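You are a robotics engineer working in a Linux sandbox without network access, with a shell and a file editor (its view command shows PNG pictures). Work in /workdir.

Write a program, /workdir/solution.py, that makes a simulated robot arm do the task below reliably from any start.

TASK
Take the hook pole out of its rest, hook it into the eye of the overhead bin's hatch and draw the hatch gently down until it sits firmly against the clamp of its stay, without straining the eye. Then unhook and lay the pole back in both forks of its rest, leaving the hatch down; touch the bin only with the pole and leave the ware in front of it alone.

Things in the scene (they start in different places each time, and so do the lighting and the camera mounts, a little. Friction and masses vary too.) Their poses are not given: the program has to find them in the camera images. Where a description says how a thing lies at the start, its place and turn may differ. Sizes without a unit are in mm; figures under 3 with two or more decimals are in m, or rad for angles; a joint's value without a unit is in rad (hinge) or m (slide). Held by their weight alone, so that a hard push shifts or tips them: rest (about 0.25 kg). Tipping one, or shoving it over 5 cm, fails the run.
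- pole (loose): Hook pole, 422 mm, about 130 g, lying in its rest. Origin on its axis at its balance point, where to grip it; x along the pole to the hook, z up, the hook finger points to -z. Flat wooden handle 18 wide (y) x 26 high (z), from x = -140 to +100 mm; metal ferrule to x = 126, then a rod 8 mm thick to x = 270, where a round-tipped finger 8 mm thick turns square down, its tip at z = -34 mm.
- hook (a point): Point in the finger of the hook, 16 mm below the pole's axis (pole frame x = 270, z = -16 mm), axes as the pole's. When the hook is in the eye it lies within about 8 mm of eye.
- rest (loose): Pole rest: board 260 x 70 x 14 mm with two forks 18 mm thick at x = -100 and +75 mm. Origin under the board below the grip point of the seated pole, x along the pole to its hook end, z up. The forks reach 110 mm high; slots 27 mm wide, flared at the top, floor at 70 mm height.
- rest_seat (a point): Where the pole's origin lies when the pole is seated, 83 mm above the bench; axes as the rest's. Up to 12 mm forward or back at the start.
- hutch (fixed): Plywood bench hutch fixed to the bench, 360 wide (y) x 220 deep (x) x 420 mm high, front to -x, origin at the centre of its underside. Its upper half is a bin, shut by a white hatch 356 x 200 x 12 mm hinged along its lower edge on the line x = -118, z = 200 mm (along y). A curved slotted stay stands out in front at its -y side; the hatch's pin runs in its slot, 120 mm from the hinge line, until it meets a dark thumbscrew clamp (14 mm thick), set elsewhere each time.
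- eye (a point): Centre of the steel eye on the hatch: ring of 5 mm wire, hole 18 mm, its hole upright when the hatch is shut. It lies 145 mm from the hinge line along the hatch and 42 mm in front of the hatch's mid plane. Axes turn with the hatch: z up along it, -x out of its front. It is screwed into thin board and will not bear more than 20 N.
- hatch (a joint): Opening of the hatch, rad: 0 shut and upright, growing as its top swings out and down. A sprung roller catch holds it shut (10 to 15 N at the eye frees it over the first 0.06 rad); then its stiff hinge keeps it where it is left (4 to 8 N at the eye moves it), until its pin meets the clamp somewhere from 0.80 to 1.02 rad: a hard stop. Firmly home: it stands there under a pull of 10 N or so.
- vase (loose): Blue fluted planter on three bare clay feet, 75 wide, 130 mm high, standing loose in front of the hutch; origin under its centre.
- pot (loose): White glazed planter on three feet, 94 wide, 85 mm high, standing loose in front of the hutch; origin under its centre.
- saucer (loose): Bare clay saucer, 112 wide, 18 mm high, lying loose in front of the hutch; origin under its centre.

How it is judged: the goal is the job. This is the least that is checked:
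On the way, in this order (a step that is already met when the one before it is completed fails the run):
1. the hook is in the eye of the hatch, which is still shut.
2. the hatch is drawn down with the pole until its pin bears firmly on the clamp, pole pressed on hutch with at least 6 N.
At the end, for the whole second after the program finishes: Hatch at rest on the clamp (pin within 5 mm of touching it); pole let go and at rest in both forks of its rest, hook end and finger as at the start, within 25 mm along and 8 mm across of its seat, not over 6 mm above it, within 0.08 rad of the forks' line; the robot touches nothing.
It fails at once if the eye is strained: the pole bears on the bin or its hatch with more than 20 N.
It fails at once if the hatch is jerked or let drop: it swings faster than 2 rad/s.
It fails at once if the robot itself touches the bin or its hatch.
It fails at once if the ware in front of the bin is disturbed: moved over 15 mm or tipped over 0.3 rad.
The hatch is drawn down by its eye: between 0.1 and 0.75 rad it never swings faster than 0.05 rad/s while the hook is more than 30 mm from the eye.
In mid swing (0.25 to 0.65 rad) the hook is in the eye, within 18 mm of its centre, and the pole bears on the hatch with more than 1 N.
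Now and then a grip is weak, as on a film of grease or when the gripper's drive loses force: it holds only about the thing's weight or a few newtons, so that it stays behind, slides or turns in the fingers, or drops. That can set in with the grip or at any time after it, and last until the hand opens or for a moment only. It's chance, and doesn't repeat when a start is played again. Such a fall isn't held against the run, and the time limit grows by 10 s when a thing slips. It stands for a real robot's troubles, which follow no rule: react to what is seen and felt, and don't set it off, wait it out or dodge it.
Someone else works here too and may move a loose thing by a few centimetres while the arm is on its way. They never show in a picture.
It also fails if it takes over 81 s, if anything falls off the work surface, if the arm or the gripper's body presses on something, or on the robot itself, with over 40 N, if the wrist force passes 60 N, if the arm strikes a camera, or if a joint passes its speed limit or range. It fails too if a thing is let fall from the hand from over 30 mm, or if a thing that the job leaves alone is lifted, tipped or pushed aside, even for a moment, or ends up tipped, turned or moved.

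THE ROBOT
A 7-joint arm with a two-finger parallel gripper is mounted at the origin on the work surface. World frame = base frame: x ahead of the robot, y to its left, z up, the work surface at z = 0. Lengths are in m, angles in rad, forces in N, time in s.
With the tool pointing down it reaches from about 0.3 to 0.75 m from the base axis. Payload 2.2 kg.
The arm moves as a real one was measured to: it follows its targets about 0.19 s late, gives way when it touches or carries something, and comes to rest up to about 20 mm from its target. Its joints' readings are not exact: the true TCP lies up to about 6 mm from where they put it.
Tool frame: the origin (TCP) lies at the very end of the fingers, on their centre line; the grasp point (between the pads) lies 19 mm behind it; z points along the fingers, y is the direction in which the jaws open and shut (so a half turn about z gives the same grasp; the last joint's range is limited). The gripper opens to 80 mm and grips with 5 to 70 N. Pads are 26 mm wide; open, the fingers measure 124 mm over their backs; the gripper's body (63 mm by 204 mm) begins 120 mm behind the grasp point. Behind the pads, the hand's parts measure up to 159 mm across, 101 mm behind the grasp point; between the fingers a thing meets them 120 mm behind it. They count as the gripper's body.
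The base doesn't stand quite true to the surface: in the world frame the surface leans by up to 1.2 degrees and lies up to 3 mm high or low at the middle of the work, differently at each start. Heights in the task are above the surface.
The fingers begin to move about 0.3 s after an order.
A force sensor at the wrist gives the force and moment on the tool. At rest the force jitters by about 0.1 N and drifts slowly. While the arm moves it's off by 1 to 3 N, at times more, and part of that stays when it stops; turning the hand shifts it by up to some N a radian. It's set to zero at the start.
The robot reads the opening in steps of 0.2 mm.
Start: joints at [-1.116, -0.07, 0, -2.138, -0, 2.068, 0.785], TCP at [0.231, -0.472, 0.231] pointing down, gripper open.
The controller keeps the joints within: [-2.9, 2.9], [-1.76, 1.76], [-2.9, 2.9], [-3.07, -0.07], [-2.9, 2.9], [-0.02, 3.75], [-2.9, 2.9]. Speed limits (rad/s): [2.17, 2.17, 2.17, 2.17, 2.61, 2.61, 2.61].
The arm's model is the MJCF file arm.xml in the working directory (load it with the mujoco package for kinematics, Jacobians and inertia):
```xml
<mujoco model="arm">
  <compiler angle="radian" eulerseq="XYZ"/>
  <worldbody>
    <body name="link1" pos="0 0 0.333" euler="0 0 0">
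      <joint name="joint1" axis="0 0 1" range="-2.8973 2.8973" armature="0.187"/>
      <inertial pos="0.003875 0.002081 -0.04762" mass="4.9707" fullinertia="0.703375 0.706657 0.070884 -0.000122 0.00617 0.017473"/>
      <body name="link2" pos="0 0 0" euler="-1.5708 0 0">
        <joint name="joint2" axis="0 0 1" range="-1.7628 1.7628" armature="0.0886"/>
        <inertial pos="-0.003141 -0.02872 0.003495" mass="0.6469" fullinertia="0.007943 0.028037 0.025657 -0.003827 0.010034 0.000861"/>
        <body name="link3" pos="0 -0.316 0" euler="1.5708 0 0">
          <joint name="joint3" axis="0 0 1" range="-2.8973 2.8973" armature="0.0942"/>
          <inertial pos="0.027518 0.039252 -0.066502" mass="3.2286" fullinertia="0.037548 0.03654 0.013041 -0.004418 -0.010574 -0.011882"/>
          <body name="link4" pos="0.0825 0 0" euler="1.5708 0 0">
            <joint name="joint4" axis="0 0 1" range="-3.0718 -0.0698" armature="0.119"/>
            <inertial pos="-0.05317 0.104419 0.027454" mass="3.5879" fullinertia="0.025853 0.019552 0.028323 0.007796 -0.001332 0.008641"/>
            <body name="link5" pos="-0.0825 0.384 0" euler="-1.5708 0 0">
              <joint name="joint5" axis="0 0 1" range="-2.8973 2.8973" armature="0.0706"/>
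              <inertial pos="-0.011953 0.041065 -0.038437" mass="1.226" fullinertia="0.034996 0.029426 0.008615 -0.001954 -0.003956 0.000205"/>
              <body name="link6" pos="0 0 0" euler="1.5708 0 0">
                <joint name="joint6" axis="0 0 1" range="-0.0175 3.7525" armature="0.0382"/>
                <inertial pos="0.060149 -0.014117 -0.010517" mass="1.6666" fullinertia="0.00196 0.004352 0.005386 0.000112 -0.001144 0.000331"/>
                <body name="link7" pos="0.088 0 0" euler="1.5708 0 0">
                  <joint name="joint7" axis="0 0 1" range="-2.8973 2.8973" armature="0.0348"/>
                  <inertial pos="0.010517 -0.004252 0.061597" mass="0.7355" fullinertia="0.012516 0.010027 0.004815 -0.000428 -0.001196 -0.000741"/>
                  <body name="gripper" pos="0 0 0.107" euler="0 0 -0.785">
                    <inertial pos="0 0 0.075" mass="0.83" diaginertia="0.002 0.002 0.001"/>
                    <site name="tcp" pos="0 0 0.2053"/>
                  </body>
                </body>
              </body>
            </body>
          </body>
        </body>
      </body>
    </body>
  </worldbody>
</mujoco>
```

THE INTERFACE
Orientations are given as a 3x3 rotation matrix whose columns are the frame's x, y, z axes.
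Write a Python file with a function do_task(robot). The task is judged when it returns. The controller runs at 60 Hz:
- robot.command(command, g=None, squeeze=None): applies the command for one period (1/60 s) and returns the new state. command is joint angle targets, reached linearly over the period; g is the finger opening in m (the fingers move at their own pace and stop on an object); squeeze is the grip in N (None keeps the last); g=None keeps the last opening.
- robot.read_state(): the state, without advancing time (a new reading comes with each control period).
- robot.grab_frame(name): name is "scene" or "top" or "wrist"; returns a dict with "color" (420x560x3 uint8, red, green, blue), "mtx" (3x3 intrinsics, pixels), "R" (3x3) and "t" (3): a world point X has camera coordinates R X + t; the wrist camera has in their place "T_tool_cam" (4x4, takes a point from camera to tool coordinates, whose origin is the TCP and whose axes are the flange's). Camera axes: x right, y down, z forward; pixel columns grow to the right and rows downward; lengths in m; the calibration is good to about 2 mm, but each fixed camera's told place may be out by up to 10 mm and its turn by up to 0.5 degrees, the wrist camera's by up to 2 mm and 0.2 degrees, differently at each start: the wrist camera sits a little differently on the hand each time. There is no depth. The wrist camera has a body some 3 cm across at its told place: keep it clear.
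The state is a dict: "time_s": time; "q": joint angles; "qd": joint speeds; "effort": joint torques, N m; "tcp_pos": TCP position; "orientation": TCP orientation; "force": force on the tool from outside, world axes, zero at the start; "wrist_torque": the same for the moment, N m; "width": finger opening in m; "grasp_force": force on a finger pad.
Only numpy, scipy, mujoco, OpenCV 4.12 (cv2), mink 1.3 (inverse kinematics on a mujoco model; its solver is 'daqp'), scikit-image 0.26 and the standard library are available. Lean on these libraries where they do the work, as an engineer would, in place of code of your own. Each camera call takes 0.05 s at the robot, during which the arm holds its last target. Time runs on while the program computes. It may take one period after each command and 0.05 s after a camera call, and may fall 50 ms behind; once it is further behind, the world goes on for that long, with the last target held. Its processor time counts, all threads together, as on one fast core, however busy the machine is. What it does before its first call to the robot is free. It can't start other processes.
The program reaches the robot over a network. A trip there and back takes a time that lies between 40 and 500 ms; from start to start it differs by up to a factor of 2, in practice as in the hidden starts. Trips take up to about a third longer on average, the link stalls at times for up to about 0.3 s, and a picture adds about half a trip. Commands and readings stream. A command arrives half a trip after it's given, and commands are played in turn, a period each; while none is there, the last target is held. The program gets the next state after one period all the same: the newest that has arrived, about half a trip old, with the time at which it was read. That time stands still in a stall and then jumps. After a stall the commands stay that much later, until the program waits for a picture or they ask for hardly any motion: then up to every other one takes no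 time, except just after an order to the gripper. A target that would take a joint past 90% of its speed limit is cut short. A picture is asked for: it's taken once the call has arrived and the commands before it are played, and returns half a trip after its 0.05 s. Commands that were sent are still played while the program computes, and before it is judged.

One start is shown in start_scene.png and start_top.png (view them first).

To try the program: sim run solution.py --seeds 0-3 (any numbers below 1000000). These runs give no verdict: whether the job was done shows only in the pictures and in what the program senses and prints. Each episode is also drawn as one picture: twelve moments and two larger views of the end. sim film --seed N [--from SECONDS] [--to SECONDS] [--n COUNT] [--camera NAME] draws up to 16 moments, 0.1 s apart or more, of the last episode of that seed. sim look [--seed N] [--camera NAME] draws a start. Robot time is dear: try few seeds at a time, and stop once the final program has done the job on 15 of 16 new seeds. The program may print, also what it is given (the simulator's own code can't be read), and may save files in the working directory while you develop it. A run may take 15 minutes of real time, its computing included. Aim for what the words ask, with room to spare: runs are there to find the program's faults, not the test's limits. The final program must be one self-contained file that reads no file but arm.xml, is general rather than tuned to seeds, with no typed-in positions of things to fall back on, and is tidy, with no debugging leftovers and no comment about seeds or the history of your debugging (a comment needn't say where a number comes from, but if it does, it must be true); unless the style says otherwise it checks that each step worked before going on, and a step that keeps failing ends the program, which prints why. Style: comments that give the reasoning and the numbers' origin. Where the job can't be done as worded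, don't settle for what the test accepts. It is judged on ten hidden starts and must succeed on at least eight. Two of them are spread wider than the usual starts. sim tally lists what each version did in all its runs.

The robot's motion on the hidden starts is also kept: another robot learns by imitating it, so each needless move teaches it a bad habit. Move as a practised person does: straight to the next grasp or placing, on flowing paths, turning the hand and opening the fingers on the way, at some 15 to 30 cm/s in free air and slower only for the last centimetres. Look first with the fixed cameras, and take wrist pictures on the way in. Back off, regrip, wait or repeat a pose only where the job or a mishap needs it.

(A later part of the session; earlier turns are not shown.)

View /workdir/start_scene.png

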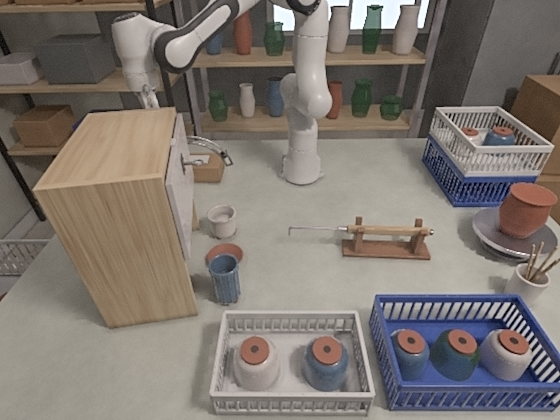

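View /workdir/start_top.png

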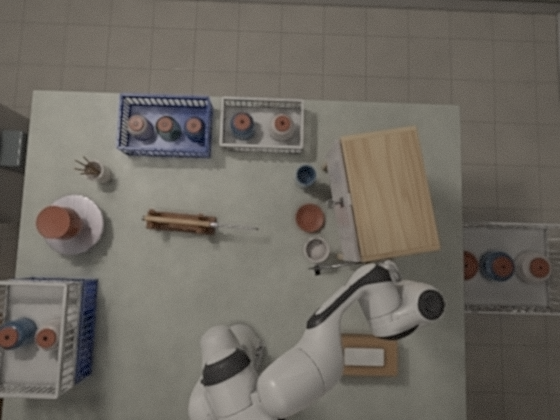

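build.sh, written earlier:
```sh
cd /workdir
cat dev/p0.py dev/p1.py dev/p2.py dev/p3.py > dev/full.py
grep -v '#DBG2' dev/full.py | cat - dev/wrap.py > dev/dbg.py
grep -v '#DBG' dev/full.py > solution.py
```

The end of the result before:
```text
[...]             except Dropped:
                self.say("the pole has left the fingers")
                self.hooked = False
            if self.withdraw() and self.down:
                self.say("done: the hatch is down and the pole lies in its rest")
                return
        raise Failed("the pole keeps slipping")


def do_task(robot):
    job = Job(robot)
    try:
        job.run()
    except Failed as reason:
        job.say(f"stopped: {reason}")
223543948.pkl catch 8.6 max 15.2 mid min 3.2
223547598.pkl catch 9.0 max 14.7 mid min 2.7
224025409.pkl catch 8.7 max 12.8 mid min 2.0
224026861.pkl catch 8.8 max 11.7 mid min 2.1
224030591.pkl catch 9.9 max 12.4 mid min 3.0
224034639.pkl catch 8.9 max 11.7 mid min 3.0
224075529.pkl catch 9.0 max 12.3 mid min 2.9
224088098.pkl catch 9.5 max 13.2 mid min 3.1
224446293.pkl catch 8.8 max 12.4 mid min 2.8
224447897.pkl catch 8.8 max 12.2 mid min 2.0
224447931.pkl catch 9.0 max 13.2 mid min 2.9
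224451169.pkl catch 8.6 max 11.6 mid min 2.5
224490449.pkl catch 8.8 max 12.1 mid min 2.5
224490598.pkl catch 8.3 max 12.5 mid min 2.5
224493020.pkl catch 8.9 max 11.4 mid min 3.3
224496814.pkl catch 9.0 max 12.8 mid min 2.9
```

```bash
cd /workdir; cat dev/p0.py dev/p1.py; cat dev/build.sh
```

```bash
cd /workdir; cat dev/p2.py
```

```bash
cd /workdir; wc dev/p3.py; head -c 29000 dev/p3.py
```

```bash
cd /workdir; tail -c +29001 dev/p3.py; sim tally
```

```text
"""Draws an overhead bin's hatch down with a hook pole, then lays the pole back in its rest.

The hutch and the rest are found by fitting their outlines in both fixed cameras, which also
corrects the cameras' told places. The wrist camera guides the grasp and the laying down.
The hook is aimed by fitting the held pole in the same fixed cameras that placed the eye,
so their errors and the arm's cancel. The pull is governed by the wrist force.
"""
import itertools
from collections import deque

import cv2
import mink
import mujoco
import numpy as np
from scipy.ndimage import uniform_filter1d

cv2.setNumThreads(1)
DT = 1 / 60


class Failed(Exception):
    """A step keeps failing; the program ends."""


class WeakGrip(Exception):
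    """The pole is in the fingers but has to be laid back and taken afresh."""


class Dropped(Exception):
    """The fingers have closed on nothing."""


# ---------------------------------------------------------------- geometry


def pose(p=(0, 0, 0), yaw=0.0, pitch=0.0, roll=0.0):
    """4x4 pose. A positive pitch raises the x axis."""
    cy, sy, cp, sp, cr, sr = (f(a) for a in (yaw, pitch, roll) for f in (np.cos, np.sin))
    T = np.eye(4)
    T[:3, :3] = (np.array([[cy, -sy, 0], [sy, cy, 0], [0, 0, 1]])
                 @ np.array([[cp, 0, -sp], [0, 1, 0], [sp, 0, cp]])
                 @ np.array([[1, 0, 0], [0, cr, -sr], [0, sr, cr]]))
    T[:3, 3] = p
    return T


def nudge(x):
    """Pose from a shift and a rotation vector."""
    T = np.eye(4)
    T[:3, :3] = cv2.Rodrigues(np.asarray(x[3:6], float))[0]
    T[:3, 3] = x[:3]
    return T


inv = np.linalg.inv
norm = np.linalg.norm


def apply(T, P):
    return np.asarray(P) @ T[:3, :3].T + T[:3, 3]


def heading(T):
    return np.arctan2(T[1, 0], T[0, 0])


def coordinates(T):
    """The arguments of pose() that give T, as one vector. The heading is counted within half
    a turn of -2 rad, so that blending two of them never takes joint 7 the long way round."""
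    return np.r_[T[:3, 3], wrap(heading(T) + 2) - 2, np.arcsin(np.clip(T[2, 0], -1, 1)),
                 np.arctan2(T[2, 1], T[2, 2])]


def wrap(a):
    return (a + np.pi) % (2 * np.pi) - np.pi


def box(xs, ys, zs):
    return np.array(list(itertools.product(xs, ys, zs)), float)


def prism(xs, section):
    return np.array([(x, y, z) for x in xs for y, z in section])


# Shapes are lists of convex parts. Sizes are the task's; board thicknesses, the place of
# the rest's board and the flare of its forks were measured in pictures.
HUTCH = [box((-.11, .11), (-.18, .18), (.408, .42)),
         box((-.11, .11), (-.18, -.168), (0, .42)),
         box((-.11, .11), (.168, .18), (0, .42)),
         box((-.11, .11), (-.18, .18), (.19, .202)),
         box((.1, .11), (-.18, .18), (.19, .42))]
HATCH = box((-.006, .006), (-.178, .178), (0, .2))
BOARD_X = -.0125
REST = [box((BOARD_X - .13, BOARD_X + .13), (-.035, .035), (0, .014))]
for _xs in ((-.109, -.091), (.066, .084)):
    REST.append(box(_xs, (-.023, .023), (.014, .07)))
    for _s in (-1, 1):
        REST.append(box(_xs, (_s * .0135, _s * .023), (.07, .091)))
        REST.append(prism(_xs, [(_s * .0135, .091), (_s * .023, .086), (_s * .035, .107),
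                                (_s * .0225, .113)]))
HANDLE = prism((-.14, .1), [(a * y, b * z) for a in (-1, 1) for b in (-1, 1)
                            for y, z in ((.009, .007), (.0072, .0112), (.003, .013))])
HOOK = pose((.27, 0, -.016))
SEAT = pose((0, 0, .083))
EYE = np.array([-.042, 0, .145])


def fingers(width):
    """The two fingers in the tool frame, with a margin."""
    section = ((-.004, .004), (.006, .004), (.045, -.045), (.055, -.11), (-.004, -.11))
    return [prism((-.017, .017), [(s * (width / 2 + y), z) for y, z in section]) for s in (-1, 1)]


def hatch_pose(hutch, angle):
    return hutch @ pose((-.118, 0, .2), pitch=angle)


# ---------------------------------------------------------------- pictures


class View:
    """One picture and the pose T (world to camera) that it was taken from."""

    def __init__(self, frame, T, before=None):
        self.K, self.T = frame["mtx"], T
        rgb = frame["color"].astype(np.float32)
        self.light = cv2.GaussianBlur(rgb[..., 1], (0, 0), .6)
        # Wood is redder than the grey bench. Balanced on the picture's median, red minus
        # blue is near zero on anything grey, lit or in shadow.
        thin = rgb[::6, ::6]
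        balance = np.median((thin[..., 0] + 1) / (thin[..., 2] + 1))
        self.warm = cv2.GaussianBlur(rgb[..., 0] - float(balance) * rgb[..., 2], (0, 0), .7)
        # Against an earlier picture from the same camera, thin things stand out from clutter.
        self.fresh = self.light if before is None else self.light - before.light
        self.hidden = np.zeros(self.light.shape, np.uint8)

    def pixels(self, P):
        """Pixels of points given in the camera's frame."""
        return P[..., :2] / P[..., 2:] * self.K[0, 0] + self.K[:2, 2]

    def paint(self, mask, P):
        hull = cv2.convexHull(np.round(self.pixels(P) * 8).astype(np.int32))
        cv2.fillConvexPoly(mask, hull, 1, shift=3)

    def hide(self, T, part):
        """Marks what a part at pose T covers as not to be used."""
        self.paint(self.hidden, apply(self.T @ T, part))

    def usable(self, uv):
        return sample(self.hidden, uv, cv2.INTER_NEAREST, 1) == 0


def sample(image, uv, mode=cv2.INTER_LINEAR, border=0):
    uv = np.asarray(uv, np.float32)
    flat = uv.reshape(len(uv), -1, 2)
    return cv2.remap(image, flat, None, mode, borderValue=border).reshape(uv.shape[:-1])


def find_slab(view, plane, size, span, turns, band=.02):
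    """Coarse search for a wooden rectangle in the xy plane of a pose, up to span from its
    origin: wood inside, none in a band around it. Returns its pose and a score up to 1."""
    step = band / 4
    wood = np.clip(view.warm / (view.light + 10) / .12 - 1, -1, 1) * (1 - view.hidden)
    half = np.round(np.array(size) / 2 / step).astype(int)
    mx, my = half + 4
    nx, ny = (np.array(span) / step).astype(int) + half + 4
    small, large = 2 * half + 1, 2 * half + 9
    best = (None, -np.inf)
    for turn in turns:
        T = plane @ pose(yaw=turn)
        H = view.K @ (view.T @ T)[:3, [0, 1, 3]] @ np.array(
            [[step, 0, -nx * step], [0, step, -ny * step], [0, 0, 1]])
        flat = cv2.warpPerspective(wood, H, (2 * nx + 1, 2 * ny + 1),
                                   flags=cv2.INTER_LINEAR | cv2.WARP_INVERSE_MAP)
        inner = cv2.boxFilter(flat, -1, tuple(small), normalize=False)
        outer = cv2.boxFilter(flat, -1, tuple(large), normalize=False) - inner
        score = (inner / small.prod() - outer / (large.prod() - small.prod())) / 2
        _, top, _, (i, j) = cv2.minMaxLoc(score[my:-my, mx:-mx])
        if top > best[1]:
            best = (T @ pose(((i + mx - nx) * step, (j + my - ny) * step, 0)), top)
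    return best


def peak(response, offsets, reach):
    """Sub-pixel place and height of each row's highest peak, nearer ones preferred."""
    rows = np.arange(len(response))
    k = np.argmax(response * np.exp(-.5 * (offsets / reach) ** 2), axis=1)
    k = np.clip(k, 1, len(offsets) - 2)
    k = np.clip(k + np.argmax([response[rows, k + d] for d in (-1, 0, 1)], axis=0) - 1,
                1, len(offsets) - 2)
    a, b, c = (response[rows, k + d] for d in (-1, 0, 1))
    shift = np.clip(.5 * (c - a) / np.maximum(2 * b - a - c, 1e-6), -1, 1)
    return offsets[k] + shift * (offsets[1] - offsets[0]), b


def falls(channel, uv, n, reach):
    """Offsets along the normals n, and how steeply the channel falls at each."""
    offsets = np.arange(-reach - 1.5, reach + 1.6, .5)
    line = uv[:, None] + offsets[:, None] * n[:, None]
    along = (n[:, ::-1] * (1, -1))[:, None]
    profile = sum(sample(channel, line + d * along) for d in (-1, 0, 1)) / 3
    return (profile[:, :-4] - profile[:, 4:]) / 2, offsets[2:-2]


# A cue measures a shape in a view. Given the shape's pose T in the camera's frame it returns
# model points, their image normals, the offsets to what is seen there, and weights.

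def outline(parts, covers=(), spacing=4):
    """Cue: the outline of wooden parts against anything that is not wood.
    Covers are parts that merely hide or adjoin them."""
    def cue(view, T, reach):
        filled = np.zeros_like(view.hidden)
        points, normals = [], []
        for part in covers:
            view.paint(filled, apply(T, part))
        for part in parts:
            C = apply(T, part)
            view.paint(filled, C)
            uv = view.pixels(C)
            ring = cv2.convexHull(uv.astype(np.float32), returnPoints=False)[:, 0]
            for a, b in zip(ring, np.roll(ring, -1)):
                d = uv[b] - uv[a]
                length = np.hypot(*d)
                if length > 4:
                    count = int(max(1, min((length - 2) / spacing, 30)))
                    s = (np.arange(count) + 1) / (count + 1)
                    points.append(part[a] + s[:, None] * (part[b] - part[a]))
                    normals.append(np.tile((d[1] / length, -d[0] / length), (count, 1)))
        P, n = np.vstack(points), np.vstack(normals)
        uv = view.pixels(apply(T, P))
        free = ((sample(filled, uv + 2 * n, cv2.INTER_NEAREST) == 0)
                & (sample(filled, uv + 4 * n, cv2.INTER_NEAREST) == 0)
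                & view.usable(uv + 3 * n) & view.usable(uv - 3 * n))
        P, n, uv = P[free], n[free], uv[free]
        if not len(P):
            return P, n, np.zeros(0), np.zeros(0)
        # Colour says that an edge is wood's; brightness helps to place it on a shaded face.
        warm, offsets = falls(view.warm, uv, n, reach)
        light, _ = falls(view.light, uv, n, reach)
        offset, fall = peak(np.hypot(warm, light) * np.clip(warm / 2, 0, 1), offsets, reach)
        inside, outside = (sample(view.warm, uv + (offset + d)[:, None] * n) for d in (-2.5, 3))
        return P, n, offset, (fall > 2.5) * (inside > 10) * (outside < .4 * inside) * 1.0
    return cue


def steel(centres, run):
    """Cue: stretches of 8 mm steel rod. It may be lighter or darker than its background, or
    both, so what is sought is the band of its width that differs most from both its sides."""
    P = np.array(centres, float)
    run = np.linspace(-1, 1, 12)[:, None] * run

    def cue(view, T, reach):
        C = apply(T, P[:, None] + run)
        uv = view.pixels(C)
        d = uv[-1, -1] - uv[0, 0]
        n = np.array([d[1], -d[0]]) / np.hypot(*d)
        side = int(round(.008 * view.K[0, 0] / max(C[0, 0, 2], .1))) + 4
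        offsets = np.arange(-2 * reach - side, 2 * reach + side + 1) / 2
        profile = np.median(sample(view.fresh, uv[:, :, None] + offsets[:, None] * n), axis=1)
        windows = np.lib.stride_tricks.sliding_window_view(profile, 2 * side + 1, axis=1)
        differs = np.minimum(*(np.abs(windows - windows[..., [k]]) for k in (0, -1)))
        taper = np.cos(np.linspace(-1, 1, 2 * side + 1) * np.pi / 2) ** 2
        offset, contrast = peak(differs @ taper / taper.sum(), offsets[side:-side], reach)
        seen = view.usable(uv).mean(axis=1) > .8
        return (P[seen], np.tile(n, (seen.sum(), 1)), offset[seen],
                np.clip(contrast[seen] - 2, 0, 4))
    return cue


rod = steel([(x, 0, 0) for x in (.15, .195, .24)], (.022, 0, 0))
finger = steel([(.27, 0, -.02)], (0, 0, .01))


def handle_ends(view, T, reach):
    """Cue: where the wood meets the ferrule and the end cap, on the side facing the camera."""
    facing = inv(T)[:3, 3] * (0, 1, 1)
    P = np.array([(-.14, 0, 0), (.1, 0, 0)]) + .009 * facing / norm(facing)
    uv = view.pixels(apply(T, P))
    n = np.array([uv[0] - uv[1], uv[1] - uv[0]]) / norm(uv[1] - uv[0])
    offset, fall = peak(*falls(view.warm, uv, n, reach), reach)
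    seen = view.usable(uv + 3 * n) & view.usable(uv - 3 * n)
    return P[seen], n[seen], offset[seen], (fall[seen] > 4) * 4.0


def handle_top(view, T, reach):
    """Cue: the long edges of the pale handle's top, seen against the darker rest."""
    P = box(np.linspace(-.13, .09, 23), (-.008, .008), (.01,))
    uv = view.pixels(apply(T, P))
    n = view.pixels(apply(T, P * (1, 1.1, 1))) - uv
    n /= norm(n, axis=1, keepdims=True)
    seen = view.usable(uv + 3 * n) & view.usable(uv - 3 * n)
    if not seen.any():
        return P[seen], n[seen], np.zeros(0), np.zeros(0)
    offset, fall = peak(*falls(view.light, uv[seen], n[seen], reach), reach)
    return P[seen], n[seen], offset, (fall > 3) * 1.0


def find_opening(views, hutch, expected):
    """The hatch's opening: where its top and near edges show best, both in the pictures and
    as a change since the start. With no such change anywhere it is still shut. Its two faces
    can pass for each other, 0.06 rad apart, so a near tie goes to the expected opening."""
    u = np.linspace(0, 1, 12)[:, None]
    edges = np.array([(1 - u) * (x, *a) + u * (x, *b) for x in (-.006, .006) for a, b in
                      (((-.17, .2), (0, .2)), ((0, .2), (.17, .2)), ((.178, .06), (.178, .19)))])
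    angles = np.arange(.04, 1.1, .008)
    P = np.array([apply(hatch_pose(hutch, angle), edges) for angle in angles])
    score = 0
    for view in views:
        uv = view.pixels(apply(view.T, P))
        d = uv[:, :, -1:] - uv[:, :, :1]
        n = d[..., ::-1] * (1, -1) / norm(d, axis=-1, keepdims=True)
        steps = [np.abs(np.median(sample(image, uv + n) - sample(image, uv - n), axis=2))
                 for image in (view.light, view.fresh)]
        score = score + np.sqrt(np.minimum(*steps)).mean(axis=1) / len(views)
    print("   opening", round(angles[score.argmax()],3), round(score.max(),2), round(score[np.abs(angles-angles[score.argmax()])>.03].max(),2))  #DBG
    if score.max() < 2.4:
        return 0.0
    return angles[np.argmax(score * (1 + .2 * (np.abs(angles - expected) < .055)))]


def fit(terms, spread, reaches):
    """Robust Gauss-Newton fit of parameters x, which start at 0 with the given spreads.
    A term is (view, cue, place), place(x) being the shape's pose in that camera's frame.
    Returns x and, for each term, the share of its model points that were found in place."""
    spread = np.asarray(spread, float)
    x = np.zeros(len(spread))
    for reach in reaches:
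        rows, gaps, weights = [], [], []
        for view, cue, place in terms:
            T = place(x)
            P, n, offset, weight = cue(view, T, reach)
            moved = np.array([T] + [place(x + d) for d in np.diag(spread * 1e-3)])
            uv = view.pixels(P @ moved[:, :3, :3].transpose(0, 2, 1) + moved[:, None, :3, 3])
            rows.append(((uv[1:] - uv[0]) * n).sum(axis=2).T * 1e3)
            gaps.append(offset)
            weights.append(weight)
        J, gap, weight = np.vstack(rows), np.hstack(gaps), np.hstack(weights)
        step = np.zeros_like(x)
        for scale in reach * np.array([1, .5, .3, .3]):
            w = weight / (1 + ((gap - J @ step) / scale) ** 2) ** 2 / max(1, reach / 3) ** 2
            step = np.linalg.solve(J.T * w @ J + np.eye(len(x)), J.T * w @ gap - x / spread)
        x = x + step * spread
    found = [float(np.mean((w > 0) & (np.abs(g - r @ step) < .75 * reach))) if len(w) else 0.0
             for r, g, w in zip(rows, gaps, weights)]
    return x, found
cd /workdir
cat dev/p0.py dev/p1.py dev/p2.py dev/p3.py > dev/full.py
grep -v '#DBG2' dev/full.py | cat - dev/wrap.py > dev/dbg.py
grep -v '#DBG' dev/full.py > solution.py
```

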